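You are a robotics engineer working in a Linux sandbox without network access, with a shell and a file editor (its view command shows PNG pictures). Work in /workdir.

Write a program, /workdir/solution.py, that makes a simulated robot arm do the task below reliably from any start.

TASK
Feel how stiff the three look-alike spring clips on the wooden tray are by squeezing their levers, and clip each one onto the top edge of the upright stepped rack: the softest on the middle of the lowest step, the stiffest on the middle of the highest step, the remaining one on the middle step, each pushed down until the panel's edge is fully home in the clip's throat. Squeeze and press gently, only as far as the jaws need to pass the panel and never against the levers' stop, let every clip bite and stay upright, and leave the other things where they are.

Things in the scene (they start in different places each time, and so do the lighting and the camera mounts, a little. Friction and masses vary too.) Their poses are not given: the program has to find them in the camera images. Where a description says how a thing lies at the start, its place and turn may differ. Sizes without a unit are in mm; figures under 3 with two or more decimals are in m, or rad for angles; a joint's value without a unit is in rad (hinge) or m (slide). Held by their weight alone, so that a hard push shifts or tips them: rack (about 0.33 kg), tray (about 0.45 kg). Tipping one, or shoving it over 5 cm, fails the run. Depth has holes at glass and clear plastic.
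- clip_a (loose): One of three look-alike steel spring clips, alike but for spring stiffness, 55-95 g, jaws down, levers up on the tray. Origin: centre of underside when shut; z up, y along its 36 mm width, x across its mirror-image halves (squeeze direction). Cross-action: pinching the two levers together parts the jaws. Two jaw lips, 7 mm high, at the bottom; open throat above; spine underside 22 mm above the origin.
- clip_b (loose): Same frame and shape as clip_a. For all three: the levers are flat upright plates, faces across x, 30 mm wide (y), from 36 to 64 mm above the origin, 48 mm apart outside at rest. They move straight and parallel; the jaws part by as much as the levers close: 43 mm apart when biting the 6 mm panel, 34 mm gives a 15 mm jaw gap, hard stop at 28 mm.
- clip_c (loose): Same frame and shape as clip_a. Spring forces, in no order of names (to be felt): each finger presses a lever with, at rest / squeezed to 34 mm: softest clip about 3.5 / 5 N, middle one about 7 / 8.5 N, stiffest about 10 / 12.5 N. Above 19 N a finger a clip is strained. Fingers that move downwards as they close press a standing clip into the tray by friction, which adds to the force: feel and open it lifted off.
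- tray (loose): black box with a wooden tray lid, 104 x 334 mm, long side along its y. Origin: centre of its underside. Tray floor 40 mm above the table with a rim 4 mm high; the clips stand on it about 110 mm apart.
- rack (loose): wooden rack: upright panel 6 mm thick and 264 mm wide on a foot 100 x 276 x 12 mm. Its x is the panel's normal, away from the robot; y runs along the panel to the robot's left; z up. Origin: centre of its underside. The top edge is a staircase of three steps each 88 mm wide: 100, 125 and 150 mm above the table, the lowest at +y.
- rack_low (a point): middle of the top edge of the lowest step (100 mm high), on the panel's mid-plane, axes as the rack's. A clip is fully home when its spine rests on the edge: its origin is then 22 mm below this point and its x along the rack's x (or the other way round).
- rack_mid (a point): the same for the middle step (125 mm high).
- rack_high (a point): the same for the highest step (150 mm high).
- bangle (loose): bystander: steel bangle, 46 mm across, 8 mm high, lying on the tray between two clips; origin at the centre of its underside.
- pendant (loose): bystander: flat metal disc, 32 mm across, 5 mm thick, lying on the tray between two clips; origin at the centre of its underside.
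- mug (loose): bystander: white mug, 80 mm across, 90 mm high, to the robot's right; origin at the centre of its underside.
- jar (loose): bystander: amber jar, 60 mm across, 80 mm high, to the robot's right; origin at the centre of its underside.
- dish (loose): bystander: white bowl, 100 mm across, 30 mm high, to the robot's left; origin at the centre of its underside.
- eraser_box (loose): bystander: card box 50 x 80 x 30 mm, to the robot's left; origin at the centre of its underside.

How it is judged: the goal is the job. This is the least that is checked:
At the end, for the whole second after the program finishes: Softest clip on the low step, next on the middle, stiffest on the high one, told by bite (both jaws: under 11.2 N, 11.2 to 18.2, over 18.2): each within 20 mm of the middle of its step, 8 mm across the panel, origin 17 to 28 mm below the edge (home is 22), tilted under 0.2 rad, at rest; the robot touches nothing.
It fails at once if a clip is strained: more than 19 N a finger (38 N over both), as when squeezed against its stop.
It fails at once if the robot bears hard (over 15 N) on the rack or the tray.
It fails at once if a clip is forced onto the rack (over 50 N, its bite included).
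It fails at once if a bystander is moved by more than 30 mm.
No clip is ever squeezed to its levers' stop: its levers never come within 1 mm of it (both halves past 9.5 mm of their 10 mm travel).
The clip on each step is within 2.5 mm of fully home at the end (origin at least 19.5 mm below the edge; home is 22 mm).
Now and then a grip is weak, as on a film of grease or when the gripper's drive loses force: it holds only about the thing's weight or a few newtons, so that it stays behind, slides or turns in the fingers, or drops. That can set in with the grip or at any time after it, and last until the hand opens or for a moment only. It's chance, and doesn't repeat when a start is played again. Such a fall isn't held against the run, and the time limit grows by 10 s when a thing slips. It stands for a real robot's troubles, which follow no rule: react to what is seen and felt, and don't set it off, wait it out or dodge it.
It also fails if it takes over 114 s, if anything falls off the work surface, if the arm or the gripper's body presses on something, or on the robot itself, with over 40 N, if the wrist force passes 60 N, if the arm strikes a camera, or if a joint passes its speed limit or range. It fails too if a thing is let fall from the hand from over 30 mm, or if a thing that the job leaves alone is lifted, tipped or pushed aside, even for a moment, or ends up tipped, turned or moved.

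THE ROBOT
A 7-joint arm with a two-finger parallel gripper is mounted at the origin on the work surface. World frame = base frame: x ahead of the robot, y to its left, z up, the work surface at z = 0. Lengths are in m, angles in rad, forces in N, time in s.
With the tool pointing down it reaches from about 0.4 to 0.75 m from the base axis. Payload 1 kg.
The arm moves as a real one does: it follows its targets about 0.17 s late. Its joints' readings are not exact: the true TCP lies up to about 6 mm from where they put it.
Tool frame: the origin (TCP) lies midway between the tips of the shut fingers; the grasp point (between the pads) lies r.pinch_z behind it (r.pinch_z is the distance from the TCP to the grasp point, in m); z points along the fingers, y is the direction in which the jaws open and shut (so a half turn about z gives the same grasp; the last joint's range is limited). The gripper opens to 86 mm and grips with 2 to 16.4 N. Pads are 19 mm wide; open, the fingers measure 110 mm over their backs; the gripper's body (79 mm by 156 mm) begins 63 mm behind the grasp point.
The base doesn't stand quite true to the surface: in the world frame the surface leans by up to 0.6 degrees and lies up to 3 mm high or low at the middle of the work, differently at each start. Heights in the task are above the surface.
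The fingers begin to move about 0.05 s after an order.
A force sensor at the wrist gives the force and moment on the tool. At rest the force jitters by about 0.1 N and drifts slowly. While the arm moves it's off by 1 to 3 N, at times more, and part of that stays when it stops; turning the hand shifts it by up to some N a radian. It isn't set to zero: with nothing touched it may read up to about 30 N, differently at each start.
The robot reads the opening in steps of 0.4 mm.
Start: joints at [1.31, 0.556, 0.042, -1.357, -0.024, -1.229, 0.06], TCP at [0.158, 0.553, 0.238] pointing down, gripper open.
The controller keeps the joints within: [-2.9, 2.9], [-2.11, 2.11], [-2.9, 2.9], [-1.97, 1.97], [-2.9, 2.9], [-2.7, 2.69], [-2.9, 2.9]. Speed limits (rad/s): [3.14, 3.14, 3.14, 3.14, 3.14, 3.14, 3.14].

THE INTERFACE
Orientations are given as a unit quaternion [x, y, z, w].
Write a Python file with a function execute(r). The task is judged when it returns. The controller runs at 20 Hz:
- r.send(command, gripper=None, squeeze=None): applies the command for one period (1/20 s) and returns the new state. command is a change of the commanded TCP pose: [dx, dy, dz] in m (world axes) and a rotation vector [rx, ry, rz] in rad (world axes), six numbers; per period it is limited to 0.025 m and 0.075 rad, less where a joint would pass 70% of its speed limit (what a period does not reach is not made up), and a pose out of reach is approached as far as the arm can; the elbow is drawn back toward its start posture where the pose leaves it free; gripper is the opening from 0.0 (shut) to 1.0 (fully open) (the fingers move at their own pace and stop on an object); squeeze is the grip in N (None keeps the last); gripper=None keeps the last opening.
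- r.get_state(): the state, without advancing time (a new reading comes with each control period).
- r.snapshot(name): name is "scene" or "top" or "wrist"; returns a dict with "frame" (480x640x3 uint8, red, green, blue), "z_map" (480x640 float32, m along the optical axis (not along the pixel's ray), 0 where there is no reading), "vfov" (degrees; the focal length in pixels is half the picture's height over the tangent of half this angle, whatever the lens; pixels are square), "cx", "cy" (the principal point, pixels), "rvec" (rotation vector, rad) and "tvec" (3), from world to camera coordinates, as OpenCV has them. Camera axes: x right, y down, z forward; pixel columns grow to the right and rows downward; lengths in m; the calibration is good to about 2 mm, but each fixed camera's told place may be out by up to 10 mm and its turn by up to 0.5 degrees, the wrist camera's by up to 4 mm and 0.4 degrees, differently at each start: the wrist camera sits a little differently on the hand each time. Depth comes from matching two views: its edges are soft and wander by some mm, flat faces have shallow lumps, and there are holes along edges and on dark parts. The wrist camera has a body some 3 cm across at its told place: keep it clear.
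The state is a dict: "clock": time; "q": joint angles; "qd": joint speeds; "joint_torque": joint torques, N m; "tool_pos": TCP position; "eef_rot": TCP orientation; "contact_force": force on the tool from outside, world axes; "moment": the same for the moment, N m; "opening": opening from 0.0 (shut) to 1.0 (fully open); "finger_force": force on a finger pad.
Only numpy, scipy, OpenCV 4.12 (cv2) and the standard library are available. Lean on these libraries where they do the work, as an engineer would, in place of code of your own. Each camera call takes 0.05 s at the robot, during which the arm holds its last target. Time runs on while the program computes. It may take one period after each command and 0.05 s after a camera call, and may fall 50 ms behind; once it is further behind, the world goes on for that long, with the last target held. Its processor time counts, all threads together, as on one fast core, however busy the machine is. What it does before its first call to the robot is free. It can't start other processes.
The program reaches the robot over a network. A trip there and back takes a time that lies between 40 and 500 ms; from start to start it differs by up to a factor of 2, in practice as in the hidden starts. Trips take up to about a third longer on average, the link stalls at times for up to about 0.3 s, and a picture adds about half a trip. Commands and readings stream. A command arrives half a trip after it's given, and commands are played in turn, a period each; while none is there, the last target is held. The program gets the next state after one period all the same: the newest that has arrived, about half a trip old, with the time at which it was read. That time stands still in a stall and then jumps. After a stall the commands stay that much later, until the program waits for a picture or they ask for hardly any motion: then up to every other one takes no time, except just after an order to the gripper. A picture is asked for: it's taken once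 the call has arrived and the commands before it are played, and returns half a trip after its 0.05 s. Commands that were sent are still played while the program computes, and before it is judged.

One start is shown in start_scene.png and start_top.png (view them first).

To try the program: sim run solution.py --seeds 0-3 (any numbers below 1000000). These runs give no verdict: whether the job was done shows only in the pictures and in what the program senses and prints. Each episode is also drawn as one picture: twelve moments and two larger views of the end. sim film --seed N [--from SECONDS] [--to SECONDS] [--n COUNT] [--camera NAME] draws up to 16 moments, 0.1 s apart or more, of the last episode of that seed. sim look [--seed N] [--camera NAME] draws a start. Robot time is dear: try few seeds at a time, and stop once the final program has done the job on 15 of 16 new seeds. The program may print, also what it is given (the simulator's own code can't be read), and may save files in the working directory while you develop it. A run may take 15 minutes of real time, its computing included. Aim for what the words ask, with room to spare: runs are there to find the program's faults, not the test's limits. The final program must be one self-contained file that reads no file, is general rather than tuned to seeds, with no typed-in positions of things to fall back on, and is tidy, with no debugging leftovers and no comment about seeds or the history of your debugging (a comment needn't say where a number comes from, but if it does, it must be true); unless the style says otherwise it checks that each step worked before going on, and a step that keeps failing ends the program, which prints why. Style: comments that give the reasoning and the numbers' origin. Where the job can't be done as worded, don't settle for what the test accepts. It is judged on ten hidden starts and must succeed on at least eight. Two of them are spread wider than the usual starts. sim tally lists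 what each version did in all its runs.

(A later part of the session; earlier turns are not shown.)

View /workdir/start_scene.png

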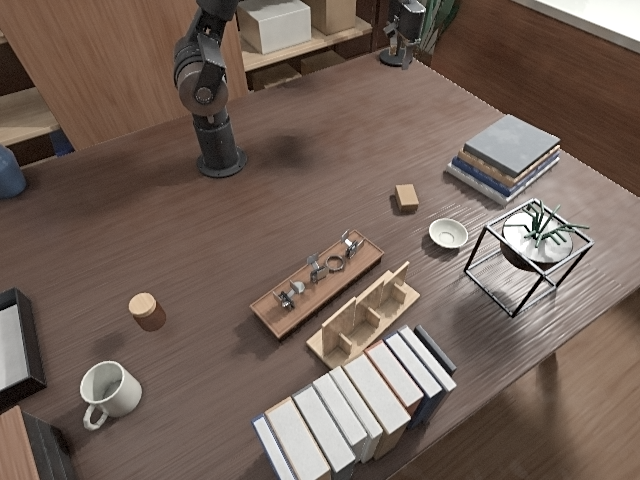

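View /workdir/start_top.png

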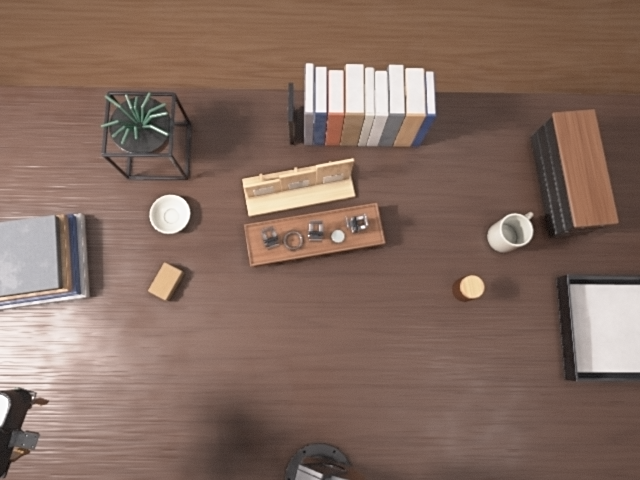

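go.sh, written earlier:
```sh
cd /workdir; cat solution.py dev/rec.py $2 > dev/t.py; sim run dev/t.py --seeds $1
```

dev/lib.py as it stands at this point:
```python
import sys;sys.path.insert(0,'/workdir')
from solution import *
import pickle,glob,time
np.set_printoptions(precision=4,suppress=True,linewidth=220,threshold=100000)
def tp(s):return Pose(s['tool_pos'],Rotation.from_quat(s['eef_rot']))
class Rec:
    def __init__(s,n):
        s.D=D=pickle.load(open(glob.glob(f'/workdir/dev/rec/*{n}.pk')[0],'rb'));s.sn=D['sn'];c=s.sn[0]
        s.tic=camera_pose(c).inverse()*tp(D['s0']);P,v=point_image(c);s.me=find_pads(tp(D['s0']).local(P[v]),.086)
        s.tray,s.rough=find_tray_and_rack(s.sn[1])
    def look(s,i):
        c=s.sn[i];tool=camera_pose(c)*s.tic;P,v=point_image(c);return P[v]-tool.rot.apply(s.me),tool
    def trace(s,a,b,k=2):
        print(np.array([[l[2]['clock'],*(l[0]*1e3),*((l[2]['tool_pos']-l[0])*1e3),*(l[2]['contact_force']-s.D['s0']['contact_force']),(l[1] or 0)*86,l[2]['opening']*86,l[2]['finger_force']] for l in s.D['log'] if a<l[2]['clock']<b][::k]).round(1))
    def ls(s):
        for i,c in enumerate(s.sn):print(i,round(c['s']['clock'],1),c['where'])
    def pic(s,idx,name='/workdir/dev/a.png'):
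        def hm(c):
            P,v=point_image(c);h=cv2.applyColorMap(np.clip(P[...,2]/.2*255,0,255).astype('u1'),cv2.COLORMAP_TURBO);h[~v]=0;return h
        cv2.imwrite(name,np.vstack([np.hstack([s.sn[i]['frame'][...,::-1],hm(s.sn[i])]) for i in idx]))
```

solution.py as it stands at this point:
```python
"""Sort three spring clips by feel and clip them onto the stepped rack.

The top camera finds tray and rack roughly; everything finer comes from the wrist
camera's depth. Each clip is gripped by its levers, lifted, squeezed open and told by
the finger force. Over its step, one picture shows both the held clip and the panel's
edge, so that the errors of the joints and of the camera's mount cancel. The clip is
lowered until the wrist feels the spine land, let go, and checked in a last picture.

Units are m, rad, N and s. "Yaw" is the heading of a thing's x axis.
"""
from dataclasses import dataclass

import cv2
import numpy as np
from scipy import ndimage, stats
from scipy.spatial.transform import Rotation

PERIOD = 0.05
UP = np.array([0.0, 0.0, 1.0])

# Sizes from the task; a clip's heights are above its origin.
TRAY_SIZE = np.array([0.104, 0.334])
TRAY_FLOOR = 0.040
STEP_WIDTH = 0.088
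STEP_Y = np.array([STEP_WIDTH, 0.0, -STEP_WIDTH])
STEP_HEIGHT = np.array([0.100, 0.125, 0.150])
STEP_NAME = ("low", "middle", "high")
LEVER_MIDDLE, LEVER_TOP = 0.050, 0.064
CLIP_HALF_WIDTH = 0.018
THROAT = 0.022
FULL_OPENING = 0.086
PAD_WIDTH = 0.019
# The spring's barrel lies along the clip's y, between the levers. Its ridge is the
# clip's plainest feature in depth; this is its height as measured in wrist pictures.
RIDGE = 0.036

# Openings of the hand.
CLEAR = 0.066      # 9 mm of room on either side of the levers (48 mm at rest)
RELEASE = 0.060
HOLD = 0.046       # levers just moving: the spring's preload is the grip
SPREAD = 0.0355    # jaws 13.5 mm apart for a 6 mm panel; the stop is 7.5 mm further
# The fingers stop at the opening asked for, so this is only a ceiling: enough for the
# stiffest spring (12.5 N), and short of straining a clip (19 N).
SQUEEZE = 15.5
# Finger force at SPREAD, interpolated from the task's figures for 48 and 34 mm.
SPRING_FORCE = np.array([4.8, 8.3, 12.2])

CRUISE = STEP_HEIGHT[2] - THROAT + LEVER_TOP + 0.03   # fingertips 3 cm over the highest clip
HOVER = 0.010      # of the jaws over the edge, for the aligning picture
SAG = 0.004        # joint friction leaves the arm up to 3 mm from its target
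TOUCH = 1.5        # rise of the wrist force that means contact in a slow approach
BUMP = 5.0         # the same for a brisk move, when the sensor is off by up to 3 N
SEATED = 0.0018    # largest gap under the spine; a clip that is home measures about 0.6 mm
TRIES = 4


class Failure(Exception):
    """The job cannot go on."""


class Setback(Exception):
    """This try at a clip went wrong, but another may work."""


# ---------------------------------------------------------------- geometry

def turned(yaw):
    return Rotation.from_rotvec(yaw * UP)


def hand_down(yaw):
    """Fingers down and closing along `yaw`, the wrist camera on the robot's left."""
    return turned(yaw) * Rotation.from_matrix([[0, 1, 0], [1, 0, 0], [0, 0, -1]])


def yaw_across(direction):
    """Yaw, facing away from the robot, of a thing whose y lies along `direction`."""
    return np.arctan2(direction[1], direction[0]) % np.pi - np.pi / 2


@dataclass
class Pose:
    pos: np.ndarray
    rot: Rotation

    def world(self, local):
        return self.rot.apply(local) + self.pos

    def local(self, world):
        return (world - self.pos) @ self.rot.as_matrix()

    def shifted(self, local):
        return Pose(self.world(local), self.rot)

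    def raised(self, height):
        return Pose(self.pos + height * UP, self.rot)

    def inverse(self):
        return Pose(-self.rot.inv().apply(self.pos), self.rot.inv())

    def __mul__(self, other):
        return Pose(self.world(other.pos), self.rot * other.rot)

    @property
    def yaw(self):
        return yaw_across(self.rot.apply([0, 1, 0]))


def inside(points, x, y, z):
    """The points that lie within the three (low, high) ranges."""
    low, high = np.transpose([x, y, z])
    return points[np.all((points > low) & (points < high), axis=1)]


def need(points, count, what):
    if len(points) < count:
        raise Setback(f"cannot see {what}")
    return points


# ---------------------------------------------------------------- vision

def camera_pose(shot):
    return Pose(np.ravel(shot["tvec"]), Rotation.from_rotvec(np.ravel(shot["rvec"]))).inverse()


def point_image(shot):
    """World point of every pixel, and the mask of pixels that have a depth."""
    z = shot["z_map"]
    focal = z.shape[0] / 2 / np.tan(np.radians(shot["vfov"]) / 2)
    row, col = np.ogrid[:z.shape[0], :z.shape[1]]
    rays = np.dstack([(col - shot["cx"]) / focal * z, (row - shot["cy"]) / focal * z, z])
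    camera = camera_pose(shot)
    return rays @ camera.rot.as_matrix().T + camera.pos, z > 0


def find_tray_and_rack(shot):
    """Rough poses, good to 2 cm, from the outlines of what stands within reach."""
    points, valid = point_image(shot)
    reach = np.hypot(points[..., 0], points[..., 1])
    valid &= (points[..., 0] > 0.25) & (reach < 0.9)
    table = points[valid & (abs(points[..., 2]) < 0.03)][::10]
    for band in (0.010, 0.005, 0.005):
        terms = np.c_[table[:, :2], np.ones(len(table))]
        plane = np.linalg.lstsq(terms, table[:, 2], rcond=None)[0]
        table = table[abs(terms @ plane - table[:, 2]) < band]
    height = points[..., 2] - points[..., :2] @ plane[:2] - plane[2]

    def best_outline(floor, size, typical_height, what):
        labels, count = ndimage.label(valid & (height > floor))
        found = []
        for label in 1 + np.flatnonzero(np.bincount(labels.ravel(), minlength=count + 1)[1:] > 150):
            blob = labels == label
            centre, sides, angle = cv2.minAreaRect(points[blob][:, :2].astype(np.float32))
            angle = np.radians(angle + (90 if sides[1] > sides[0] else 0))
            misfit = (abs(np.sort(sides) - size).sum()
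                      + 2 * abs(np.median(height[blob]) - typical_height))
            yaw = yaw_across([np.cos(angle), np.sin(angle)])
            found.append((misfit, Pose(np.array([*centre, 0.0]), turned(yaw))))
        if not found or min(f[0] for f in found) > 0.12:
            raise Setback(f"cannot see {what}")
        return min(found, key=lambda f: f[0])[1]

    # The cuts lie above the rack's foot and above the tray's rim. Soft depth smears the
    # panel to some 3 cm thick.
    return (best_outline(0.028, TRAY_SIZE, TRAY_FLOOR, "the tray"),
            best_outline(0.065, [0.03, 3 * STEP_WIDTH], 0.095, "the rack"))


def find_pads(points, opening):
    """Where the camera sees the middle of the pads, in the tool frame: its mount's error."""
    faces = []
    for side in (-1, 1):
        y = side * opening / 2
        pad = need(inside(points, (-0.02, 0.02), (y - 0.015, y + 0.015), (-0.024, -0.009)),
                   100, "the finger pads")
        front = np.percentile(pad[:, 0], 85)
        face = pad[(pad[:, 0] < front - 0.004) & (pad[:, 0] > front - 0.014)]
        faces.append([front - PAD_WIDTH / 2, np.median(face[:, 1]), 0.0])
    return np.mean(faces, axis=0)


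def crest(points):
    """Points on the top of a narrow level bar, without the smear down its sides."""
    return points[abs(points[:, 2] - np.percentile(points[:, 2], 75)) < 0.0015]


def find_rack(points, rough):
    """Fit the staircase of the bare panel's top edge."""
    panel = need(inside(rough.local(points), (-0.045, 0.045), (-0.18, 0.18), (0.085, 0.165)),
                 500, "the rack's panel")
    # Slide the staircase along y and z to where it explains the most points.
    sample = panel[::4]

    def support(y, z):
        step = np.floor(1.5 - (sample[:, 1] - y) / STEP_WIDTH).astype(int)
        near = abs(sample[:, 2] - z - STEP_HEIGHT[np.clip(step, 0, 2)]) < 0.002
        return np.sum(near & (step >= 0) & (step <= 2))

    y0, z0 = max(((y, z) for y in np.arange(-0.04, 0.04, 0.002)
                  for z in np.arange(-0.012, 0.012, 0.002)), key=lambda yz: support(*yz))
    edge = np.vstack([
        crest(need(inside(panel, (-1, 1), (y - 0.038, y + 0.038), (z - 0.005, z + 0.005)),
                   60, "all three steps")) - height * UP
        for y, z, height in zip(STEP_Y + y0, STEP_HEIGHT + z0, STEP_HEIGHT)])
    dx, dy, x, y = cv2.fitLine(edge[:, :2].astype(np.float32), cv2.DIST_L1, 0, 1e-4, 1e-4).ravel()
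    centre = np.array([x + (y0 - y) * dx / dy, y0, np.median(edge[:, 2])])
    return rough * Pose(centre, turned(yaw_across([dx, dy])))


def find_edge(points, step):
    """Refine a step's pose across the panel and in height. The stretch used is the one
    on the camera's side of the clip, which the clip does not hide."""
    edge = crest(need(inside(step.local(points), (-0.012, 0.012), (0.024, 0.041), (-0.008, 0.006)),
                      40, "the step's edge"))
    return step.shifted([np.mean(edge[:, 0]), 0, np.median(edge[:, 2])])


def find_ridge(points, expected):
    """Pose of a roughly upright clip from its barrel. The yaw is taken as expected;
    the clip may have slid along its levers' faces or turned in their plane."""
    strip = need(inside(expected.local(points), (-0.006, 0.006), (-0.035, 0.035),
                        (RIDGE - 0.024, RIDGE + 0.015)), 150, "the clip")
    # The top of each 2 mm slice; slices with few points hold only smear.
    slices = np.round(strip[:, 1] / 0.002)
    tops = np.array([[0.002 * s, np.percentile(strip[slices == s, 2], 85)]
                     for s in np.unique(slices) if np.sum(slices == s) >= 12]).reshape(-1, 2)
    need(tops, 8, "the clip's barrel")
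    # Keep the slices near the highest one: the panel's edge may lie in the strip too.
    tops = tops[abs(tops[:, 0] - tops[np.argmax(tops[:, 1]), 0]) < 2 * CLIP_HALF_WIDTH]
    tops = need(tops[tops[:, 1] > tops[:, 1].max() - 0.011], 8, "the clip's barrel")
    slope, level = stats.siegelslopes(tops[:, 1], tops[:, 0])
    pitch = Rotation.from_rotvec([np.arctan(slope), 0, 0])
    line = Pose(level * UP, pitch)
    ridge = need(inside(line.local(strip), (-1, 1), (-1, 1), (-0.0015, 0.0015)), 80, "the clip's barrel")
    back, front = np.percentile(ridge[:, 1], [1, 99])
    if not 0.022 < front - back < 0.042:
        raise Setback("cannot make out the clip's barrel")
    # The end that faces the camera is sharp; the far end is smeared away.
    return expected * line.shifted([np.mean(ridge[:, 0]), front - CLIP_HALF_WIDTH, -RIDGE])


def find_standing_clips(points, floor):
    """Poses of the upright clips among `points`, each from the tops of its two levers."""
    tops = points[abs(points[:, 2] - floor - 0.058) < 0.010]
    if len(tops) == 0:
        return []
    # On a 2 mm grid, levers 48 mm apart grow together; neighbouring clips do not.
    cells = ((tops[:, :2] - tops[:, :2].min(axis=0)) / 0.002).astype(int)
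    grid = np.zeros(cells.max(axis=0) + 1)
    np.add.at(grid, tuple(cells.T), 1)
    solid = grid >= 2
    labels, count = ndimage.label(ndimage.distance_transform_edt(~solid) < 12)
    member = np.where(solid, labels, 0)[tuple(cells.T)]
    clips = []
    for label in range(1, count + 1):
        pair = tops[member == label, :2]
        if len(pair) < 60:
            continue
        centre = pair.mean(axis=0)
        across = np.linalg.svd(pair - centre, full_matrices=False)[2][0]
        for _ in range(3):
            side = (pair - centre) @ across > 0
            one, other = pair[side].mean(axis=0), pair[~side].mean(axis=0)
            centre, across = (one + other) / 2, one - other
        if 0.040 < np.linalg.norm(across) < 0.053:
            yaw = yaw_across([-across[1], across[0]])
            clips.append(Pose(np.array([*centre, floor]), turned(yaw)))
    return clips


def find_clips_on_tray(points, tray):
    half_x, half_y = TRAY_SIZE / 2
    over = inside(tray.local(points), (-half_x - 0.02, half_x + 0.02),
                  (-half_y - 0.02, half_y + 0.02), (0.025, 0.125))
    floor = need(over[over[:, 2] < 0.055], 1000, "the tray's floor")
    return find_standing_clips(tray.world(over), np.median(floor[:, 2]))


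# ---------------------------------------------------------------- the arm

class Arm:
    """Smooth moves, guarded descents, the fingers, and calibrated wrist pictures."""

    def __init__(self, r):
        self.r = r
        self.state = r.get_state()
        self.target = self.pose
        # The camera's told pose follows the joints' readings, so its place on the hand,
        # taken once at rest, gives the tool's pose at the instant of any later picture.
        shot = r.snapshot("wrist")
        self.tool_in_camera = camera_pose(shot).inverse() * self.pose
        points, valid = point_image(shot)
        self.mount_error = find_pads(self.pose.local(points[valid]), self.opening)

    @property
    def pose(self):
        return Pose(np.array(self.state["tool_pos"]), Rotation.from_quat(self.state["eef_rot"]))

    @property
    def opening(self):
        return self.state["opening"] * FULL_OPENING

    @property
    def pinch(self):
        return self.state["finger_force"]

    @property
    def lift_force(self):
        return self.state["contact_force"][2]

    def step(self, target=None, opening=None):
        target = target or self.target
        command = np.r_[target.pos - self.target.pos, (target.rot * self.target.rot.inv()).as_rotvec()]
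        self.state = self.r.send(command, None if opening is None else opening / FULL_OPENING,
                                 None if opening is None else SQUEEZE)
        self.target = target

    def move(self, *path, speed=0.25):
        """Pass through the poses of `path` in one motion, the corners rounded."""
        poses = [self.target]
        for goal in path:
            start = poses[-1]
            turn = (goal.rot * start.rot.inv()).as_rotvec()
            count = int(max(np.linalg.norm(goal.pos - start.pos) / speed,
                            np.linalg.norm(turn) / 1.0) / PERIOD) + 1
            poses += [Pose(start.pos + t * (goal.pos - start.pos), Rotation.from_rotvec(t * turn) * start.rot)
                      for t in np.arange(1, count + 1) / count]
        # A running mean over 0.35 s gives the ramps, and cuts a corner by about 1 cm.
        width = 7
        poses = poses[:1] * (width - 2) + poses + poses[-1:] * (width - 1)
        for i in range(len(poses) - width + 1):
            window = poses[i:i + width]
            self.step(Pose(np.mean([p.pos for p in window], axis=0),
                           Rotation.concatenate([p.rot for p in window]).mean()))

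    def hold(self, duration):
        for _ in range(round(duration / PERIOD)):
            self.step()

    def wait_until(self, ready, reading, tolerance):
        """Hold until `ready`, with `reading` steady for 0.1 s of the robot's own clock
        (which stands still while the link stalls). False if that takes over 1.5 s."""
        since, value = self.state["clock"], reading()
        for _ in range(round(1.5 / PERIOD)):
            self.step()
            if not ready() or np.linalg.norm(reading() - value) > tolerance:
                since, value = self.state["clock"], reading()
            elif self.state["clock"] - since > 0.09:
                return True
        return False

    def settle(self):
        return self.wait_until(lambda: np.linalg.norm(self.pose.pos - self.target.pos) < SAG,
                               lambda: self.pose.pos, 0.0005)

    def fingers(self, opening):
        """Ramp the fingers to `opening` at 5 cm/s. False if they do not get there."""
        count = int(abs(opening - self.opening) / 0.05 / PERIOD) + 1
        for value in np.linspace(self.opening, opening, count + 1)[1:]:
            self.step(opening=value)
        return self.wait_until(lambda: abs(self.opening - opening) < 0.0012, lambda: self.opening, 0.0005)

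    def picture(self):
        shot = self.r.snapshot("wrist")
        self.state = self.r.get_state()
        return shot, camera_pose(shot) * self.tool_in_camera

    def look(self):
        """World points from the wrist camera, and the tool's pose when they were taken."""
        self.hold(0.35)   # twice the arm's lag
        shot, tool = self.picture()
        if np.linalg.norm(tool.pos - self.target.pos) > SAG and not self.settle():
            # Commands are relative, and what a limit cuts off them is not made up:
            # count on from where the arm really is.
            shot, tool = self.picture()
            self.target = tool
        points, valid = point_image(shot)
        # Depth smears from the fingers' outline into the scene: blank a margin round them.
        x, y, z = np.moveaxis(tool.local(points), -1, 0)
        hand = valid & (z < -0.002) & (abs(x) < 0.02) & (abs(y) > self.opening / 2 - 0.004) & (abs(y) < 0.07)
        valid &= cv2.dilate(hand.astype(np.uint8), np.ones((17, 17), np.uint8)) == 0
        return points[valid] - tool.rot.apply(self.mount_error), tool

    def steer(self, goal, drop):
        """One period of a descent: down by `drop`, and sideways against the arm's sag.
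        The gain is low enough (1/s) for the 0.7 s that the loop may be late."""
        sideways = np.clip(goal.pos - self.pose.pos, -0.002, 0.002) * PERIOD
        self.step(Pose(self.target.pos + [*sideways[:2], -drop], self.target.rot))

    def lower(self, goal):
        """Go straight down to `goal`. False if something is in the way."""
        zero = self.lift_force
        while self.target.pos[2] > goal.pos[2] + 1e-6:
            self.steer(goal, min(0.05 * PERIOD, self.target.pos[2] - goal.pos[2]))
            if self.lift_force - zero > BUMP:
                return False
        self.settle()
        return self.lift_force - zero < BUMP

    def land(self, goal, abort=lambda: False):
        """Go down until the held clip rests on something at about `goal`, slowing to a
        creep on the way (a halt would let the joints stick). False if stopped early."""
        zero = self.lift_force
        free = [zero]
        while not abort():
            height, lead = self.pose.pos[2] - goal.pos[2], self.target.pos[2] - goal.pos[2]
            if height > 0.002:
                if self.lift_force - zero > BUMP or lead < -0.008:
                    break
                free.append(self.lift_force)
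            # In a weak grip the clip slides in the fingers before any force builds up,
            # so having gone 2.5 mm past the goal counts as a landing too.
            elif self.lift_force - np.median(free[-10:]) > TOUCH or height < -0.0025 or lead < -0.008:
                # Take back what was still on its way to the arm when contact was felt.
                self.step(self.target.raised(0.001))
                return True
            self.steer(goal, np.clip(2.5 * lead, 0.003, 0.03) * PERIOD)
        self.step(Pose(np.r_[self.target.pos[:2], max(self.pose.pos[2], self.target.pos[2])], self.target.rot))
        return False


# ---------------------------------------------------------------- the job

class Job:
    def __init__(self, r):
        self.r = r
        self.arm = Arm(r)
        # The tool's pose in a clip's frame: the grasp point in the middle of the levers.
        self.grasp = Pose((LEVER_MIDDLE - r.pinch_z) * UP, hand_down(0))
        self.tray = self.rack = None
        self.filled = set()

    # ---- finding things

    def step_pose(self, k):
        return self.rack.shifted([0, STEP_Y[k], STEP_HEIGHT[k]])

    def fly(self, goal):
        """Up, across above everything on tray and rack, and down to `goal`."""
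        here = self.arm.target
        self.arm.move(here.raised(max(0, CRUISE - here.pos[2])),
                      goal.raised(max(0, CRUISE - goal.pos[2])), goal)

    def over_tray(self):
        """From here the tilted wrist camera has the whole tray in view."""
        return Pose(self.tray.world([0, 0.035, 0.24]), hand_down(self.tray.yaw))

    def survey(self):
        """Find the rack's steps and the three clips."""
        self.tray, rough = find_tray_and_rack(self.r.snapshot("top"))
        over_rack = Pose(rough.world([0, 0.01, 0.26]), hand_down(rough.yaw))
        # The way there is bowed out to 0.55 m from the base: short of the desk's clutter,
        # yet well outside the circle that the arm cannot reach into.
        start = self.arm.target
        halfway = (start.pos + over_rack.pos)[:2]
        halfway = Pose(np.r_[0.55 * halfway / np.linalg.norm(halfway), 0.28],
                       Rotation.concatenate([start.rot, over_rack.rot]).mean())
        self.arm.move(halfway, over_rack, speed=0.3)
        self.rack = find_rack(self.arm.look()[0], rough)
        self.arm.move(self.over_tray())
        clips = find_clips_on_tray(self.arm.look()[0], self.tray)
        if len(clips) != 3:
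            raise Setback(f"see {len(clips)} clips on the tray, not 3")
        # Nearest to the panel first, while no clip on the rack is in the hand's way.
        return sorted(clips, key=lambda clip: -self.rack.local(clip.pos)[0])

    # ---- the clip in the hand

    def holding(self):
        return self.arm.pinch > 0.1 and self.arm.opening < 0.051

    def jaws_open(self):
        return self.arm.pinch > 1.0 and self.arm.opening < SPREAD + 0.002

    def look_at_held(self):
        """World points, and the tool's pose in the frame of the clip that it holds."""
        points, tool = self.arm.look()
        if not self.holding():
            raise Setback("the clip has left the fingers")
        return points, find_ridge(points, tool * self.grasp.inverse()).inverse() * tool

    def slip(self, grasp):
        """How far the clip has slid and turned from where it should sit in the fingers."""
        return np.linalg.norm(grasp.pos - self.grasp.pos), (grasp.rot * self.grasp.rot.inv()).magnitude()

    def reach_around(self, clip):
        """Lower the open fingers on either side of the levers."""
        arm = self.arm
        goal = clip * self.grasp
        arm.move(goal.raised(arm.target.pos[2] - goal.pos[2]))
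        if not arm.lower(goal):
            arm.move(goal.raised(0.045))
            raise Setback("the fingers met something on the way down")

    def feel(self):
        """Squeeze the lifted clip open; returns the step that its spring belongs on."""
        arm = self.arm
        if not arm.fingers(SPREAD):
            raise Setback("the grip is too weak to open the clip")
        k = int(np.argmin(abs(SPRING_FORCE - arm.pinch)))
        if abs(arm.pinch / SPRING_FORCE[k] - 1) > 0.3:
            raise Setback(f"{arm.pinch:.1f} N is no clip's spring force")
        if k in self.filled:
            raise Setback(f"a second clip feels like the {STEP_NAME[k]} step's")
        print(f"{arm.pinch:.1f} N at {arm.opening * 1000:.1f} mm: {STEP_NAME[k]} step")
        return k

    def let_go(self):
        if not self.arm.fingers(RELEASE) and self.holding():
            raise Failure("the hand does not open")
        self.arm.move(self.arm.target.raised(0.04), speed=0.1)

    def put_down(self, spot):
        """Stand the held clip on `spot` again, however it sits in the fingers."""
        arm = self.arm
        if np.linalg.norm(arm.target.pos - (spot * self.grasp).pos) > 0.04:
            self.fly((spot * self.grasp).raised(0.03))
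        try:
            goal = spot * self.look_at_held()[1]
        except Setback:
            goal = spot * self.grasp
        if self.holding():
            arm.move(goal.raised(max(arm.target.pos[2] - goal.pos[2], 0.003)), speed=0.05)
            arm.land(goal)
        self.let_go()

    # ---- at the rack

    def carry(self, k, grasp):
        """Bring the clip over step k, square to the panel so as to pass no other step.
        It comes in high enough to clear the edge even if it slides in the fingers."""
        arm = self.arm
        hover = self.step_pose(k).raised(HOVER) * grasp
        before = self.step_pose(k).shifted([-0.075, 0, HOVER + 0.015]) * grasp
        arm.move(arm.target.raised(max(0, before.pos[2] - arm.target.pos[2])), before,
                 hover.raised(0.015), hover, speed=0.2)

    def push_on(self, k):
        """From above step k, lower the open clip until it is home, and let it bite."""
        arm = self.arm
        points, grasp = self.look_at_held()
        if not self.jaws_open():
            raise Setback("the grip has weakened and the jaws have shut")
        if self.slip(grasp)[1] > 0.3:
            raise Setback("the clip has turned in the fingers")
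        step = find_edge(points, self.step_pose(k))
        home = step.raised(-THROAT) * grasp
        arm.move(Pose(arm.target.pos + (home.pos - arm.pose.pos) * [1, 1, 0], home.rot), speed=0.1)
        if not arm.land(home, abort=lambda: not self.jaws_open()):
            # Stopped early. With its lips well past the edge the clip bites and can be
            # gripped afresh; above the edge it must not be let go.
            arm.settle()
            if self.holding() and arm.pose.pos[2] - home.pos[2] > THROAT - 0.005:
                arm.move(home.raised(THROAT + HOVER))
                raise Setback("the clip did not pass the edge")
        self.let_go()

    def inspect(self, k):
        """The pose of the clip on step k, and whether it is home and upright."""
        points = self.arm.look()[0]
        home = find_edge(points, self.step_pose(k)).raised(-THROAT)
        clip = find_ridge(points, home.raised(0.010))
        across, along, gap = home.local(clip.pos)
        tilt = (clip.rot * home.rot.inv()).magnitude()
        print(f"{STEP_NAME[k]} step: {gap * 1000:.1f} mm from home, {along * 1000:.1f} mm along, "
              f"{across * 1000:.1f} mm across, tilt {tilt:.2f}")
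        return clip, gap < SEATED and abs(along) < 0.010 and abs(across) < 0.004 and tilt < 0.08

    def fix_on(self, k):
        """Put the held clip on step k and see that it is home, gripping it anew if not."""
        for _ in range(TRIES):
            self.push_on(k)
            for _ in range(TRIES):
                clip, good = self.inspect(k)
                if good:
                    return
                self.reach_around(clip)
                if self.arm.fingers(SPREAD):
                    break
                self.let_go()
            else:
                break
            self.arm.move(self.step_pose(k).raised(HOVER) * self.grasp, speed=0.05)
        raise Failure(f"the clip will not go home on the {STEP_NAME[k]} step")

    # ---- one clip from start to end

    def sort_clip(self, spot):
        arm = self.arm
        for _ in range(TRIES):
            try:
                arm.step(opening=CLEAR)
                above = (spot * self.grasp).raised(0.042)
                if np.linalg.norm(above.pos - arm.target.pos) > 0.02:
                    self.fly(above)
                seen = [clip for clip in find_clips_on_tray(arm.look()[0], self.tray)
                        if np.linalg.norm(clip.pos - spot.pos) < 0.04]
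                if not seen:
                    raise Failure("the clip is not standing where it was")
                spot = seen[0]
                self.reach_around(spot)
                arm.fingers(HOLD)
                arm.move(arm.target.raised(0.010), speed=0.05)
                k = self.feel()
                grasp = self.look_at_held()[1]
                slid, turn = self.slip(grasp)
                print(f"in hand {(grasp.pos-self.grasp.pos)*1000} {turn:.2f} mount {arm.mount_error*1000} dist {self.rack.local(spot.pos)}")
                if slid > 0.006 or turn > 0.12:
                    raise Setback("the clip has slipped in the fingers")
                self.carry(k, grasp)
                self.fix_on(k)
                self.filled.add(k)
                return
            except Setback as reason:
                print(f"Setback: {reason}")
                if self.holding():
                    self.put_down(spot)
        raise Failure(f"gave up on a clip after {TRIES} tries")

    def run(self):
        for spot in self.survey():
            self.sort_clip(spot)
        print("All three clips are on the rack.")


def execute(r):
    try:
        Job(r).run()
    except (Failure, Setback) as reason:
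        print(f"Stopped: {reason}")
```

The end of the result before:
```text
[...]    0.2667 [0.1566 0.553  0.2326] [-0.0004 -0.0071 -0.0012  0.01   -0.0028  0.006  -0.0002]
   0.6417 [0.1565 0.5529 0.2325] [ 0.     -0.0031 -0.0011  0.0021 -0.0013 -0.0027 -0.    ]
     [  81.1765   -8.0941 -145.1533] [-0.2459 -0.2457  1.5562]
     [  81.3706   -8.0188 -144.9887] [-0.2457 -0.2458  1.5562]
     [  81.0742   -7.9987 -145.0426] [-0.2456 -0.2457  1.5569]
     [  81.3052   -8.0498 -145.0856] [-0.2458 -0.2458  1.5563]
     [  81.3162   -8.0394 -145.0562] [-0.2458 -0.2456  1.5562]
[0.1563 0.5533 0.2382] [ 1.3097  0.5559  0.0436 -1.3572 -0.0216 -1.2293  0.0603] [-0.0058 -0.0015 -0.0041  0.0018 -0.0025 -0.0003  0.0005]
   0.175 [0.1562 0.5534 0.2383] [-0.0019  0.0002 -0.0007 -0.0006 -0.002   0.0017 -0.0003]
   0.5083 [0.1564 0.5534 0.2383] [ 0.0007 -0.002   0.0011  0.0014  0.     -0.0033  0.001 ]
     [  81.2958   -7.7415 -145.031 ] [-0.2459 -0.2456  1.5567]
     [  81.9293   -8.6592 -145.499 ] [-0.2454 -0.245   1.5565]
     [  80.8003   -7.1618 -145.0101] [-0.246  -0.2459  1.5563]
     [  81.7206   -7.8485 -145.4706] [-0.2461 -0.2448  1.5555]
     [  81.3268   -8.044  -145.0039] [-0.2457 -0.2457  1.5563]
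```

```bash
cd /workdir/dev; cat > scan.py <<'E'
from lib import *
for f in sorted(glob.glob('rec/*.pk'))[-int(sys.argv[1]):]:
    D=pickle.load(open(f,'rb'));L=D['log']
    if not L: continue
    a=np.array([[l[2]['clock'],(l[1] or 0)*86,l[2]['opening']*86,l[2]['finger_force']] for l in L])
    lab,n=ndimage.label(abs(a[:,1]-35.5)<.01);out=[]
    for sl, in ndimage.find_objects(lab):
        b=a[sl][16:]
        if len(b):out.append('%.1f-%.1f N %.1f-%.1f mm'%(b[:,3].min(),b[:,3].max(),b[:,2].min(),b[:,2].max()))
    print(f[-8:-3],out,'min open %.1f max F %.1f'%(a[:,2].min(),a[:,3].max()))
E
python3 scan.py 20
```

```text
02739 [] min open 66.1 max F 0.0
32284 ['12.0-12.0 N 35.7-35.7 mm', '8.2-8.2 N 35.7-35.7 mm', '4.6-4.6 N 35.7-35.7 mm'] min open 35.7 max F 12.1
35933 ['4.6-4.6 N 35.7-35.7 mm', '12.0-12.0 N 35.7-35.7 mm', '8.2-8.2 N 35.7-35.7 mm'] min open 35.7 max F 12.0
53095 ['11.9-11.9 N 35.7-35.7 mm', '8.0-8.2 N 35.7-35.7 mm', '8.2-8.2 N 35.7-35.7 mm', '4.6-4.6 N 35.7-35.7 mm'] min open 35.7 max F 12.0
52607 ['8.2-8.2 N 35.7-35.7 mm', '4.6-4.6 N 35.7-35.7 mm', '12.0-12.0 N 35.7-35.7 mm'] min open 35.7 max F 12.0
54529 ['8.2-8.2 N 35.7-35.7 mm', '4.6-4.6 N 35.7-35.7 mm', '12.0-12.0 N 35.7-35.7 mm'] min open 35.7 max F 12.0
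55033 ['8.2-8.2 N 35.7-35.7 mm', '12.0-12.0 N 35.7-35.7 mm', '4.6-4.6 N 35.7-35.7 mm'] min open 35.7 max F 12.0
57751 ['12.0-12.0 N 35.7-35.7 mm', '8.2-8.2 N 35.7-35.7 mm', '4.6-4.6 N 35.7-35.7 mm'] min open 35.7 max F 12.0
89103 ['8.2-8.2 N 35.7-35.7 mm', '12.0-12.0 N 35.7-35.7 mm', '4.6-4.6 N 35.7-35.7 mm'] min open 35.7 max F 12.0
91186 ['4.6-4.6 N 35.7-35.7 mm', '12.0-12.0 N 35.7-35.7 mm', '8.2-8.2 N 35.7-35.7 mm'] min open 35.7 max F 12.0
92470 ['8.2-8.2 N 35.7-35.7 mm', '4.6-4.7 N 35.7-35.7 mm', '11.9-12.0 N 35.7-35.7 mm'] min open 35.7 max F 12.0
```

```bash
cd /workdir/dev; python3 - <<'E'
from lib import *
ims=[]
for f in sorted(glob.glob('rec/*.pk')):
    try:r=Rec(f[-8:-3])
    except Exception: continue
    P,tool=r.look(2);rack=find_rack(P,r.rough)
    b=P[(P[:,0]>.79)&(P[:,2]>.17)&(P[:,2]<.24)]
    print(f[-8:-3],'rack',rack.pos,round(rack.yaw,2),'low',rack.world([0,.088,0])[:2],'tray',r.tray.pos[:2],round(r.tray.yaw,2),'rough err',rack.local(r.rough.pos)[:2],np.percentile(b,[1,99],axis=0).T.ravel() if len(b) else '')
E
cd ..; sim film --seed 9 --from 31 --to 35 --n 4 --camera scene; sim film --seed 11 --from 19 --to 21 --n 2 --camera top
```

View /workdir/pics/film_17_9.png

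```text
02739 rack [0.6894 0.0366 0.004 ] -0.09 low [0.6974 0.1242] tray [0.5388 0.0851] -0.1 rough err [0.0058 0.0059] [ 0.8204  0.8818 -0.1334  0.0363  0.1711  0.2016]
32284 rack [ 0.616  -0.025  -0.0004] -0.17 low [0.6305 0.0618] tray [0.4844 0.0794] -0.12 rough err [-0.003   0.0021] [ 0.7907  0.8115 -0.1832 -0.1542  0.1716  0.1995]
35933 rack [ 0.6627  0.0157 -0.0021] -0.24 low [0.6835 0.1012] tray [0.4442 0.1629] 0.11 rough err [-0.0021  0.0059] [ 0.8195  0.8408 -0.1244  0.0345  0.1705  0.1924]
53095 rack [ 0.6662  0.     -0.0004] -0.18 low [0.6817 0.0866] tray [ 0.4721 -0.075 ] 0.08 rough err [ 0.0121 -0.0056] [ 0.819   0.8657 -0.1505  0.0351  0.1711  0.1966]
52607 rack [0.6892 0.0368 0.0043] -0.09 low [0.6972 0.1244] tray [0.54   0.0874] -0.07 rough err [0.0044 0.002 ] [ 0.8199  0.8835 -0.1384  0.0363  0.171   0.203 ]
54529 rack [ 0.7037  0.0658 -0.0021] 0.2 low [0.6859 0.152 ] tray [0.5494 0.0102] 0.4 rough err [0.0141 0.0044] [ 0.8222  0.9395 -0.0769  0.0398  0.1708  0.2124]
55033 rack [0.6823 0.152  0.0044] 0.15 low [0.6687 0.239 ] tray [0.5467 0.0285] 0.25 rough err [0.0081 0.004 ] [ 0.8205  0.8658 -0.0058  0.0888  0.1704  0.2092]
57751 rack [ 0.6777 -0.1239 -0.0002] -0.08 low [ 0.6847 -0.0362] tray [0.4799 0.1236] -0.05 rough err [ 0.0138 -0.002 ] [ 0.8214  0.8904 -0.2538  0.011   0.1714  0.1955]
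89103 rack [ 0.6443 -0.1522  0.0002] 0.17 low [ 0.6295 -0.0654] tray [ 0.4516 -0.052 ] -0.11 rough err [ 0.007  -0.0096] [ 0.8191  0.8781 -0.2293 -0.0734  0.1706  0.1955]
91186 rack [ 0.7041 -0.0513 -0.0036] -0.2 low [0.7214 0.035 ] tray [ 0.4384 -0.0896] -0.13 rough err [-0.0075  0.0053] [ 0.8208  0.8873 -0.2099  0.0354  0.1715  0.1939]
92470 rack [ 0.6177 -0.061   0.0039] -0.21 low [0.6357 0.0251] tray [0.456 0.153] 0.26 rough err [0.0057 0.0101] [ 0.817   0.8221 -0.2269  0.0288  0.1701  0.1861]
picture: /workdir/pics/part_0_9.png
picture: /workdir/pics/part_1_11.png
```

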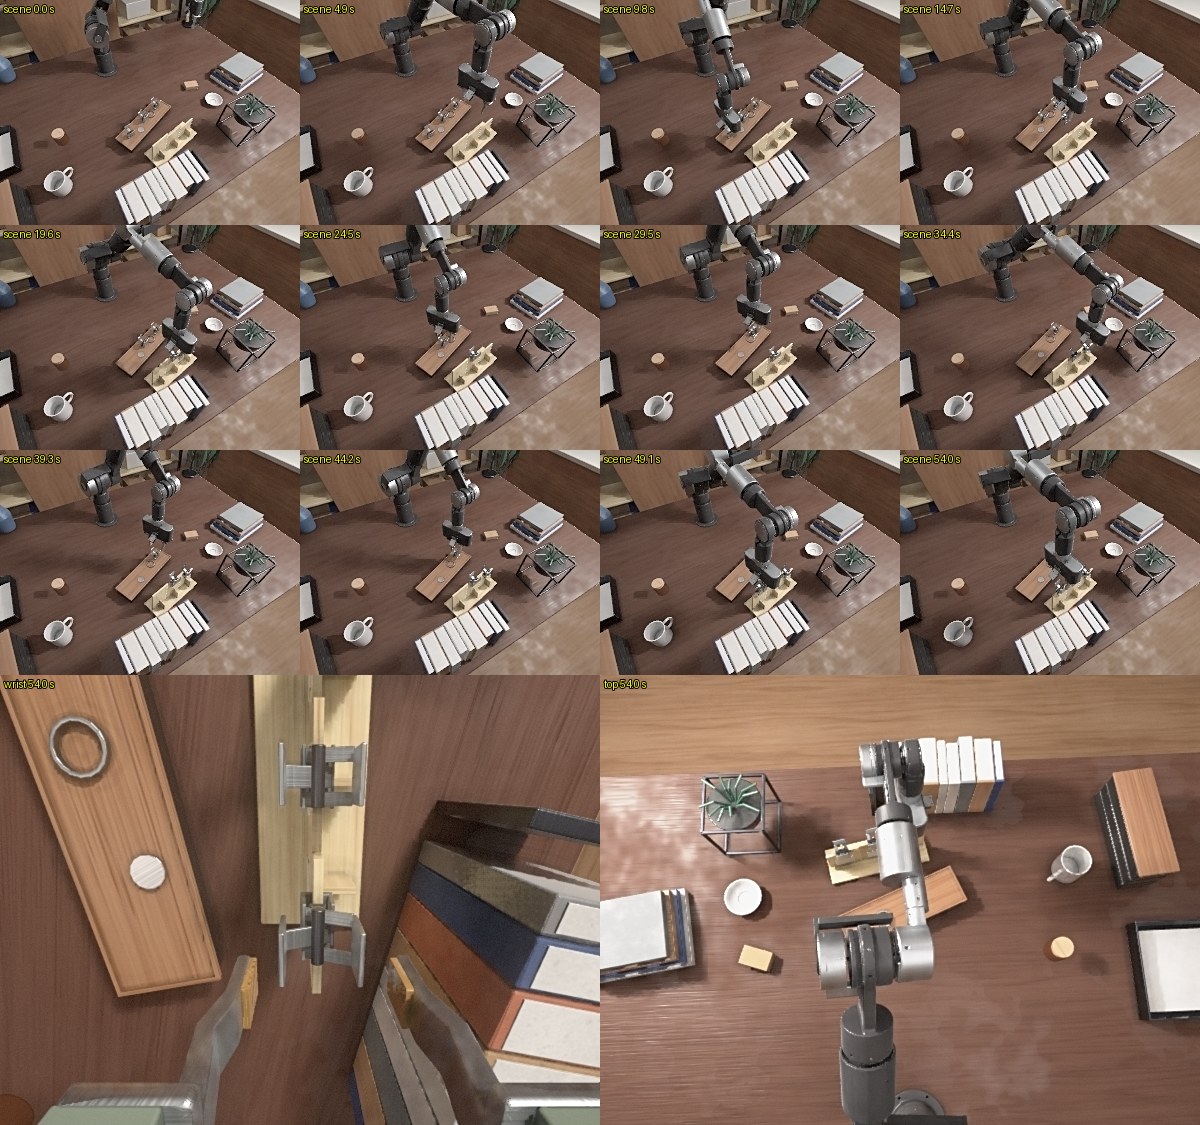

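```bash
cd /workdir; python3 - <<'E'
s=open('solution.py').read()
i=s.index("# ---------------------------------------------------------------- the job")
s=s[:i]+'''# ---------------------------------------------------------------- the job

def persist(action, what):
    """The result of `action(attempt)`, tried again after a setback."""
    for attempt in range(TRIES):
        try:
            return action(attempt)
        except Setback as reason:
            print(f"Setback: {reason}")
    raise Failure(f"could not {what} in {TRIES} tries")


class Job:
    def __init__(self, r):
        self.tray, self.rack = persist(lambda _: find_tray_and_rack(r.snapshot("top")),
                                       "find the tray and the rack")
        self.arm = persist(lambda _: Arm(r), "calibrate the wrist camera")
        # The tool's pose in a clip's frame: the grasp point in the middle of the levers.
        self.grasp = Pose((LEVER_MIDDLE - r.pinch_z) * UP, hand_down(0))
        self.waiting = []     # poses of the clips that have not been touched yet
        self.filled = set()   # steps that have their clip

    # ---- finding things

    def fly(self, goal):
        """With an empty hand: up, across above tray and rack, and down to `goal`."""
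        here = self.arm.target
        if np.linalg.norm((goal.pos - here.pos)[:2]) < 0.02:
            self.arm.move(goal)
        else:
            self.arm.move(here.raised(max(0, CRUISE - here.pos[2])),
                          goal.raised(max(0, CRUISE - goal.pos[2])), goal)

    @staticmethod
    def view_of(thing, along, height, attempt):
        """A place from which the tilted wrist camera has the whole of `thing` in view.
        Holes in the depth depend on the viewpoint, so each attempt gets another."""
        aside = 0.005 * attempt * (-1) ** attempt
        return Pose(thing.world([aside, along + aside, height]), hand_down(thing.yaw))

    def survey_rack(self, attempt):
        arm = self.arm
        view = self.view_of(self.rack, 0.01, 0.26, attempt)
        path = [view]
        if attempt == 0:
            # The way from the start is bowed out to 0.55 m from the base: short of the
            # desk's clutter, yet outside the circle that the arm cannot reach into.
            heading = (arm.target.pos + view.pos)[:2]
            path.insert(0, Pose(np.r_[0.55 * heading / np.linalg.norm(heading), 0.28],
                                Rotation.concatenate([arm.target.rot, view.rot]).mean()))
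        arm.move(*path, speed=0.3)
        return find_rack(arm.look()[0], self.rack)

    def survey_tray(self, count, attempt):
        """The clips that stand on the tray, of which there should be `count`."""
        self.fly(self.view_of(self.tray, 0.035, 0.24, attempt))
        clips = find_clips_on_tray(self.arm.look()[0], self.tray)
        if len(clips) != count:
            raise Setback(f"{len(clips)} clips seen standing on the tray, not {count}")
        return clips

    def locate(self, spot):
        """A close look, from just above, at the clip that should be standing on `spot`."""
        self.fly((spot * self.grasp).raised(0.042))
        points = self.arm.look()[0]
        for clip in find_clips_on_tray(points, self.tray):
            if np.linalg.norm(clip.pos - spot.pos) < 0.03:
                # The levers give the yaw, the barrel the more exact place.
                return Pose(find_ridge(points, clip).pos, clip.rot)
        return None

    def search(self):
        """The clip in work, after it has strayed: the one that is not a waiting one."""
        clips = persist(lambda attempt: self.survey_tray(len(self.waiting) + 1, attempt),
                        "find the clip standing on the tray again")
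        return max(clips, key=lambda clip: min((np.linalg.norm(clip.pos - other.pos)
                                                for other in self.waiting), default=0))

    # ---- the clip in the hand

    def holding(self):
        # A grip that has lost its force still has the levers, at rest, between the pads.
        return self.arm.pinch > 0.1 and self.arm.opening < 0.051

    def jaws_open(self):
        return self.arm.pinch > 1.0 and self.arm.opening < SPREAD + 0.002

    def look_at_held(self):
        """World points, and the tool's pose in the frame of the clip that it holds."""
        points, tool = self.arm.look()
        if not self.holding():
            raise Setback("the clip has left the fingers")
        return points, find_ridge(points, tool * self.grasp.inverse()).inverse() * tool

    def check_grip(self, grasp, slide, turn):
        """The jaws must be open, and the clip within `slide` and `turn` of its place."""
        if not self.jaws_open():
            raise Setback("the grip has weakened and the jaws have shut")
        if (abs(grasp.pos[2] - self.grasp.pos[2]) > slide
                or (grasp.rot * self.grasp.rot.inv()).magnitude() > turn):
            raise Setback("the clip has slipped in the fingers")

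    def grip(self, clip, opening):
        """Lower the open fingers on either side of the levers and close to `opening`."""
        arm = self.arm
        goal = clip * self.grasp
        arm.move(goal.raised(arm.target.pos[2] - goal.pos[2]))
        if not arm.lower(goal):
            raise Setback("the fingers met something on the way down")
        arm.fingers(opening)
        if not self.holding():
            raise Setback("there is no clip between the fingers")

    def feel(self):
        """Squeeze the lifted clip open; returns the step that its spring belongs on.
        The three springs lie 3.5 N apart, so each can be told without the others."""
        arm = self.arm
        if not arm.fingers(SPREAD):
            raise Setback("the grip is too weak to open the clip")
        k = int(np.argmin(abs(SPRING_FORCE - arm.pinch)))
        if abs(arm.pinch / SPRING_FORCE[k] - 1) > 0.3:
            raise Setback(f"{arm.pinch:.1f} N is no clip's spring force")
        if k in self.filled:
            raise Setback(f"a second clip feels like the {STEP_NAME[k]} step's")
        print(f"Felt {arm.pinch:.1f} N at {arm.opening * 1000:.1f} mm: for the {STEP_NAME[k]} step")
        return k

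    def let_go(self):
        """Open the hand and raise the fingertips clear of the levers."""
        if not self.arm.fingers(RELEASE) and self.holding():
            raise Failure("the hand does not open")
        self.arm.move(self.arm.target.raised(0.04), speed=0.1)

    # ---- at the rack

    def step_pose(self, k):
        return self.rack.shifted([0, STEP_Y[k], STEP_HEIGHT[k]])

    def at_rack(self):
        return abs(self.rack.local(self.arm.target.pos)[0]) < 0.03

    def approach(self, k):
        """The tool's way to step k, square to the panel so as to pass no other step, and
        high enough to clear the edge even if the clip slides in the fingers."""
        step = self.step_pose(k)
        return [step.shifted(offset) * self.grasp
                for offset in ([-0.075, 0, HOVER + 0.015], [0, 0, HOVER + 0.015], [0, 0, HOVER])]

    def carry(self, k):
        way = self.approach(k)
        here = self.arm.target
        self.arm.move(here.raised(way[0].pos[2] - here.pos[2]), *way, speed=0.2)

    def push_on(self, k):
        """From above step k, lower the open clip until it is home, and let it bite."""
        arm = self.arm
        points, grasp = self.look_at_held()
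        # Any slip that leaves a good hold is made up for by the tool's pose.
        self.check_grip(grasp, slide=0.020, turn=0.3)
        home = find_edge(points, self.step_pose(k)).raised(-THROAT) * grasp
        arm.move(Pose(arm.target.pos + (home.pos - arm.pose.pos) * [1, 1, 0], home.rot))
        if not arm.land(home, abort=lambda: not self.jaws_open()):
            raise Setback("the clip stopped short of home")
        self.let_go()

    def inspect(self, k):
        """The pose of the clip on step k (None if there is none), and whether it is home."""
        for _ in range(2):
            try:
                points = self.arm.look()[0]
                home = find_edge(points, self.step_pose(k)).raised(-THROAT)
                clip = find_ridge(points, home.raised(0.008))
                break
            except Setback as reason:
                print(f"Setback: {reason} on the {STEP_NAME[k]} step")
                self.arm.move(self.arm.target.shifted([0.02, 0, -0.01]))
        else:
            return None, False
        across, along, gap = home.local(clip.pos)
        tilt = (clip.rot * home.rot.inv()).magnitude()
        print(f"On the {STEP_NAME[k]} step: {gap * 1000:.1f} mm above home, {along * 1000:.1f} mm "
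              f"along, {across * 1000:.1f} mm across, tilted {tilt:.2f} rad")
        # Half of what the task allows, or less.
        return clip, gap < SEATED and abs(along) < 0.010 and abs(across) < 0.004 and tilt < 0.08

    # ---- after a setback

    def bites_panel(self, k):
        """Whether the held clip's lips (7 mm high) are far enough past the edge to hold it."""
        try:
            clip = self.arm.pose * self.look_at_held()[1].inverse()
        except Setback:
            clip = self.arm.pose * self.grasp.inverse()
        return self.step_pose(k).local(clip.pos)[2] < -0.004

    def put_down(self, spot):
        """Stand the held clip on `spot` again, however it sits in the fingers."""
        arm = self.arm
        try:
            goal = spot * self.look_at_held()[1]
        except Setback:
            goal = spot * self.grasp
        if self.holding():
            arm.move(goal.raised(max(arm.target.pos[2] - goal.pos[2], 0.003)), speed=0.05)
            arm.land(goal)

    def free_hand(self, spot, k):
        """Get the hand open and clear. A weak grip is only mended by gripping anew, so
        the clip is left on the panel if it bites there, and on the tray otherwise."""
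        arm = self.arm
        arm.settle()
        if self.holding() and not self.at_rack():
            self.put_down(spot)
        elif self.holding() and not self.bites_panel(k):
            back = self.approach(k)[1::-1]
            low = (spot * self.grasp).raised(0.03)
            arm.move(*back, low.raised(back[-1].pos[2] - low.pos[2]), low, speed=0.15)
            self.put_down(spot)
        self.let_go()

    # ---- one clip from start to end

    def sort_clip(self, spot):
        arm = self.arm
        k = mounted = None
        for _ in range(TRIES):
            try:
                arm.step(opening=CLEAR)
                if mounted is None:
                    seen = self.locate(spot)
                    if seen is None:
                        spot = self.search()
                        continue
                    spot = seen
                    self.grip(spot, HOLD)
                    # Just clear of the tray, which would otherwise add to the force felt.
                    arm.move(arm.target.raised(0.010), speed=0.05)
                    k = self.feel()
                    self.check_grip(self.look_at_held()[1], slide=0.005, turn=0.12)
                    self.carry(k)
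                else:
                    self.grip(mounted, SPREAD)
                    if not self.jaws_open():
                        raise Setback("the grip is too weak to open the clip")
                    arm.move(arm.target.raised(0.006), speed=0.05)
                self.push_on(k)
            except Setback as reason:
                print(f"Setback: {reason}")
                self.free_hand(spot, k)
            mounted, home = self.inspect(k) if self.at_rack() else (None, False)
            if home:
                self.filled.add(k)
                return
        raise Failure(f"could not get a clip home in {TRIES} tries")

    def run(self):
        self.rack = persist(self.survey_rack, "make out the rack's steps")
        clips = persist(lambda attempt: self.survey_tray(3, attempt), "find the three clips")
        # Nearest to the panel first, while no clip on the rack is in the hand's way.
        self.waiting = sorted(clips, key=lambda clip: -self.rack.local(clip.pos)[0])
        while self.waiting:
            self.sort_clip(self.waiting.pop(0))
        print("All three clips are home.")


def execute(r):
    try:
        Job(r).run()
    except Failure as reason:
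        print(f"Stopped: {reason}")
'''
s=s.replace('''        self.state = r.get_state()
        self.target = self.pose
        # The camera's told pose follows the joints' readings, so its place on the hand,
        # taken once at rest, gives the tool's pose at the instant of any later picture.
        shot = r.snapshot("wrist")
''','''        shot = r.snapshot("wrist")
        self.state = r.get_state()
        self.target = self.pose
        # The camera's told pose follows the joints' readings, so its place on the hand,
        # taken once at rest, gives the tool's pose at the instant of any later picture.
''')
s=s.replace('''        labels, count = ndimage.label(valid & (height > floor))
        found = []
        for label in 1 + np.flatnonzero(np.bincount(labels.ravel(), minlength=count + 1)[1:] > 150):
''','''        tall = valid & (height > floor)
        # A hole in the depth must not cut a thing in two.
        bridges = cv2.dilate(tall.astype(np.uint8), np.ones((11, 11), np.uint8)) & (shot["z_map"] == 0)
        labels = ndimage.label(tall | (bridges > 0))[0] * tall
        found = []
        for label in 1 + np.flatnonzero(np.bincount(labels.ravel())[1:] > 150):
''')
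s=s.replace("(RIDGE - 0.024, RIDGE + 0.015)","(RIDGE - 0.024, RIDGE + 0.022)").replace("TRIES = 4","TRIES = 5")
s=s.replace('''            # Commands are relative, and what a limit cuts off them is not made up:
            # count on from where the arm really is.''','''            # Commands are relative, and the arm may have started off its target or had a
            # move cut short by a limit: count on from where it really is.''')
s=s.replace("RELEASE = 0.060\n","RELEASE = 0.060    # 8 mm of room on either side of a biting clip (43 mm)\n")
open('solution.py','w').write(s)
E
cat > dev/inj.py <<'E'

# ---- fault injection: one scripted fault per clip, chosen from the episode's first force reading
import os as _os
_send=_Rec.send
_PLAN=open('/workdir/dev/plan.txt').read().split()
def _inj(s,c,g=None,f=None):
    import sys
    fr=sys._getframe(1);w={}
    while fr: w[fr.f_code.co_name]=fr;fr=fr.f_back
    if not hasattr(s,'done'): s.done=set();s.weak=False;s.n=0;s.loose=0
    fake=0
    if 'sort_clip' in w:
        job=w['sort_clip'].f_locals['self'];i=len(job.filled);mode=_PLAN[i]
        if i not in s.done:
            hit={'grip':'grip' in w and 'fingers' in w,'carry':'carry' in w,'stay':'grip' in w and 'fingers' in w}.get(mode,False)
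            if mode[:4] in('land','fake','drop') and 'land' in w: hit=s.c[2]-s.log[-1][0][2]<1 and job.arm.target.pos[2]-w['land'].f_locals['goal'].pos[2]<int(mode[4:])/1000
            if mode=='carry' and hit: s.n+=1;hit=s.n>20
            if hit:
                s.done.add(i);print('INJECT',mode)
                if mode=='stay': s.loose=1
                elif mode[:4]=='fake': s.fake=3
                elif mode[:4]=='drop': g=.047/.086;f=15;s.drop=1
                else: s.weak=True
    if s.loose:
        if 'feel' in w: s.loose=0
        elif 'fingers' not in w: g=.051/.086
    if s.weak and g is not None and g*86>55 and 'let_go' in w: s.weak=False
    if s.weak: f=2
    st=_send(s,c,g,f)
    if getattr(s,'fake',0):
        s.fake-=1;st=dict(st,contact_force=st['contact_force']+[0,0,7])
    return st
_Rec.send=_inj
E
cd dev; python3 - <<'E'
from lib import *
for f in sorted(glob.glob('rec/*.pk')):
    c=pickle.load(open(f,'rb'))['sn'][1];t,r=find_tray_and_rack(c);print(t.pos,t.yaw,r.pos,r.yaw)
E
cd ..; sed -i "s/c=s.sn\[0\]/s.w=w=int(s.sn[0]['name']=='top');c=s.sn[w];D['s0']=c['s'] if w else D['s0']/; s/find_tray_and_rack(s.sn\[1\])/find_tray_and_rack(s.sn[1-w])/" dev/lib.py
echo grip carry fake10 > dev/plan.txt; sh dev/go.sh 13 dev/inj.py; echo stay land12 land28 > dev/plan.txt; sh dev/go.sh 14 dev/inj.py
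```

```text
[0.5408 0.0847 0.    ] -0.0724144126745081 [0.6974 0.0419 0.    ] -0.09058236447297419
[0.4844 0.0794 0.    ] -0.12393925607454359 [ 0.6155 -0.0227  0.    ] -0.15297343775275096
[0.4452 0.163  0.    ] 0.10835234013604156 [0.662 0.022 0.   ] -0.21117815495697778
[ 0.4721 -0.075   0.    ] 0.07668121285973539 [ 0.6772 -0.0077  0.    ] -0.14617358854145168
[0.5398 0.0858 0.    ] -0.0749765068012187 [0.6927 0.0386 0.    ] -0.05199968502239671
[0.5494 0.0102 0.    ] 0.39945179295872935 [0.7166 0.073  0.    ] 0.23487234910968313
[0.5465 0.0284 0.    ] 0.23726112138370015 [0.6896 0.1572 0.    ] 0.15914406522224867
[0.4799 0.1236 0.    ] -0.050044525308114984 [ 0.6913 -0.127   0.    ] -0.07902943850615585
[0.4565 0.0079 0.    ] -0.05536245853083965 [0.5893 0.0216 0.    ] -0.1985273408307744
[ 0.4526 -0.0521  0.    ] -0.1138882198044755 [ 0.6535 -0.1603  0.    ] 0.21611061225667028
[ 0.4384 -0.0896  0.    ] -0.12862082695479393 [ 0.6978 -0.0446  0.    ] -0.1042856598619768
[0.4569 0.1532 0.    ] 0.26438859623470856 [ 0.6255 -0.0522  0.    ] -0.1324054451799055
seed 13: ran (101.57 s, 0.37 s of it while the program computed)
  peaks (forces smoothed over 0.04 s; joint_speed as a share of its limit): {'wrist_N': 8.2, 'joint_speed': 0.26}
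  printed:
    10.0 INJECT grip
    14.2 Setback: the grip is too weak to open the clip
    24.3 Felt 12.0 N at 35.7 mm: for the high step
    33.2 On the high step: 0.2 mm above home, 1.5 mm along, 0.2 mm across, tilted 0.02 rad
    39.5 Felt 4.6 N at 35.7 mm: for the low step
    41.4 INJECT carry
    43.1 Setback: the grip has weakened and the jaws have shut
    56.5 Felt 4.6 N at 35.7 mm: for the low step
    65.5 On the low step: 0.3 mm above home, 1.4 mm along, 0.1 mm across, tilted 0.01 rad
    72.2 Felt 8.2 N at 35.7 mm: for the middle step
    76.5 INJECT fake10
    76.6 Setback: the clip stopped short of home
    91.1 Felt 8.2 N at 35.7 mm: for the middle step
    100.0 On the middle step: 0.3 mm above home, 1.1 mm along, 0.7 mm across, tilted 0.01 rad
    100.0 All three clips are home.
    /workdir/dev/rec/1799222066256.pk
seed 13 drawn, picture: /workdir/pics/film_18_13.png
1 run
seed 14: ran (100.76 s, 0.5 s of it while the program computed)
  peaks (forces smoothed over 0.04 s; joint_speed as a share of its limit): {'wrist_N': 4.84, 'joint_speed': 0.33}
  printed:
    10.1 INJECT stay
    12.4 Felt 11.9 N at 35.7 mm: for the high step
    13.0 Setback: the clip has slipped in the fingers
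    22.8 Felt 12.0 N at 35.7 mm: for the high step
    31.8 On the high step: 0.8 mm above home, -1.9 mm along, -0.4 mm across, tilted 0.00 rad
    38.3 Felt 4.6 N at 35.7 mm: for the low step
    43.1 INJECT land12
    43.4 Setback: the clip stopped short of home
    57.9 Felt 4.6 N at 35.7 mm: for the low step
    66.8 On the low step: 0.8 mm above home, -0.2 mm along, -0.4 mm across, tilted 0.00 rad
    73.7 Felt 8.2 N at 35.7 mm: for the middle step
    77.5 INJECT land28
    77.8 Setback: the clip stopped short of home
    91.0 Felt 8.2 N at 35.7 mm: for the middle step
    99.2 On the middle step: 0.6 mm above home, -1.1 mm along, 0.2 mm across, tilted 0.02 rad
    99.2 All three clips are home.
    /workdir/dev/rec/1799222142568.pk
seed 14 drawn, picture: /workdir/pics/film_19_14.png
1 run
```

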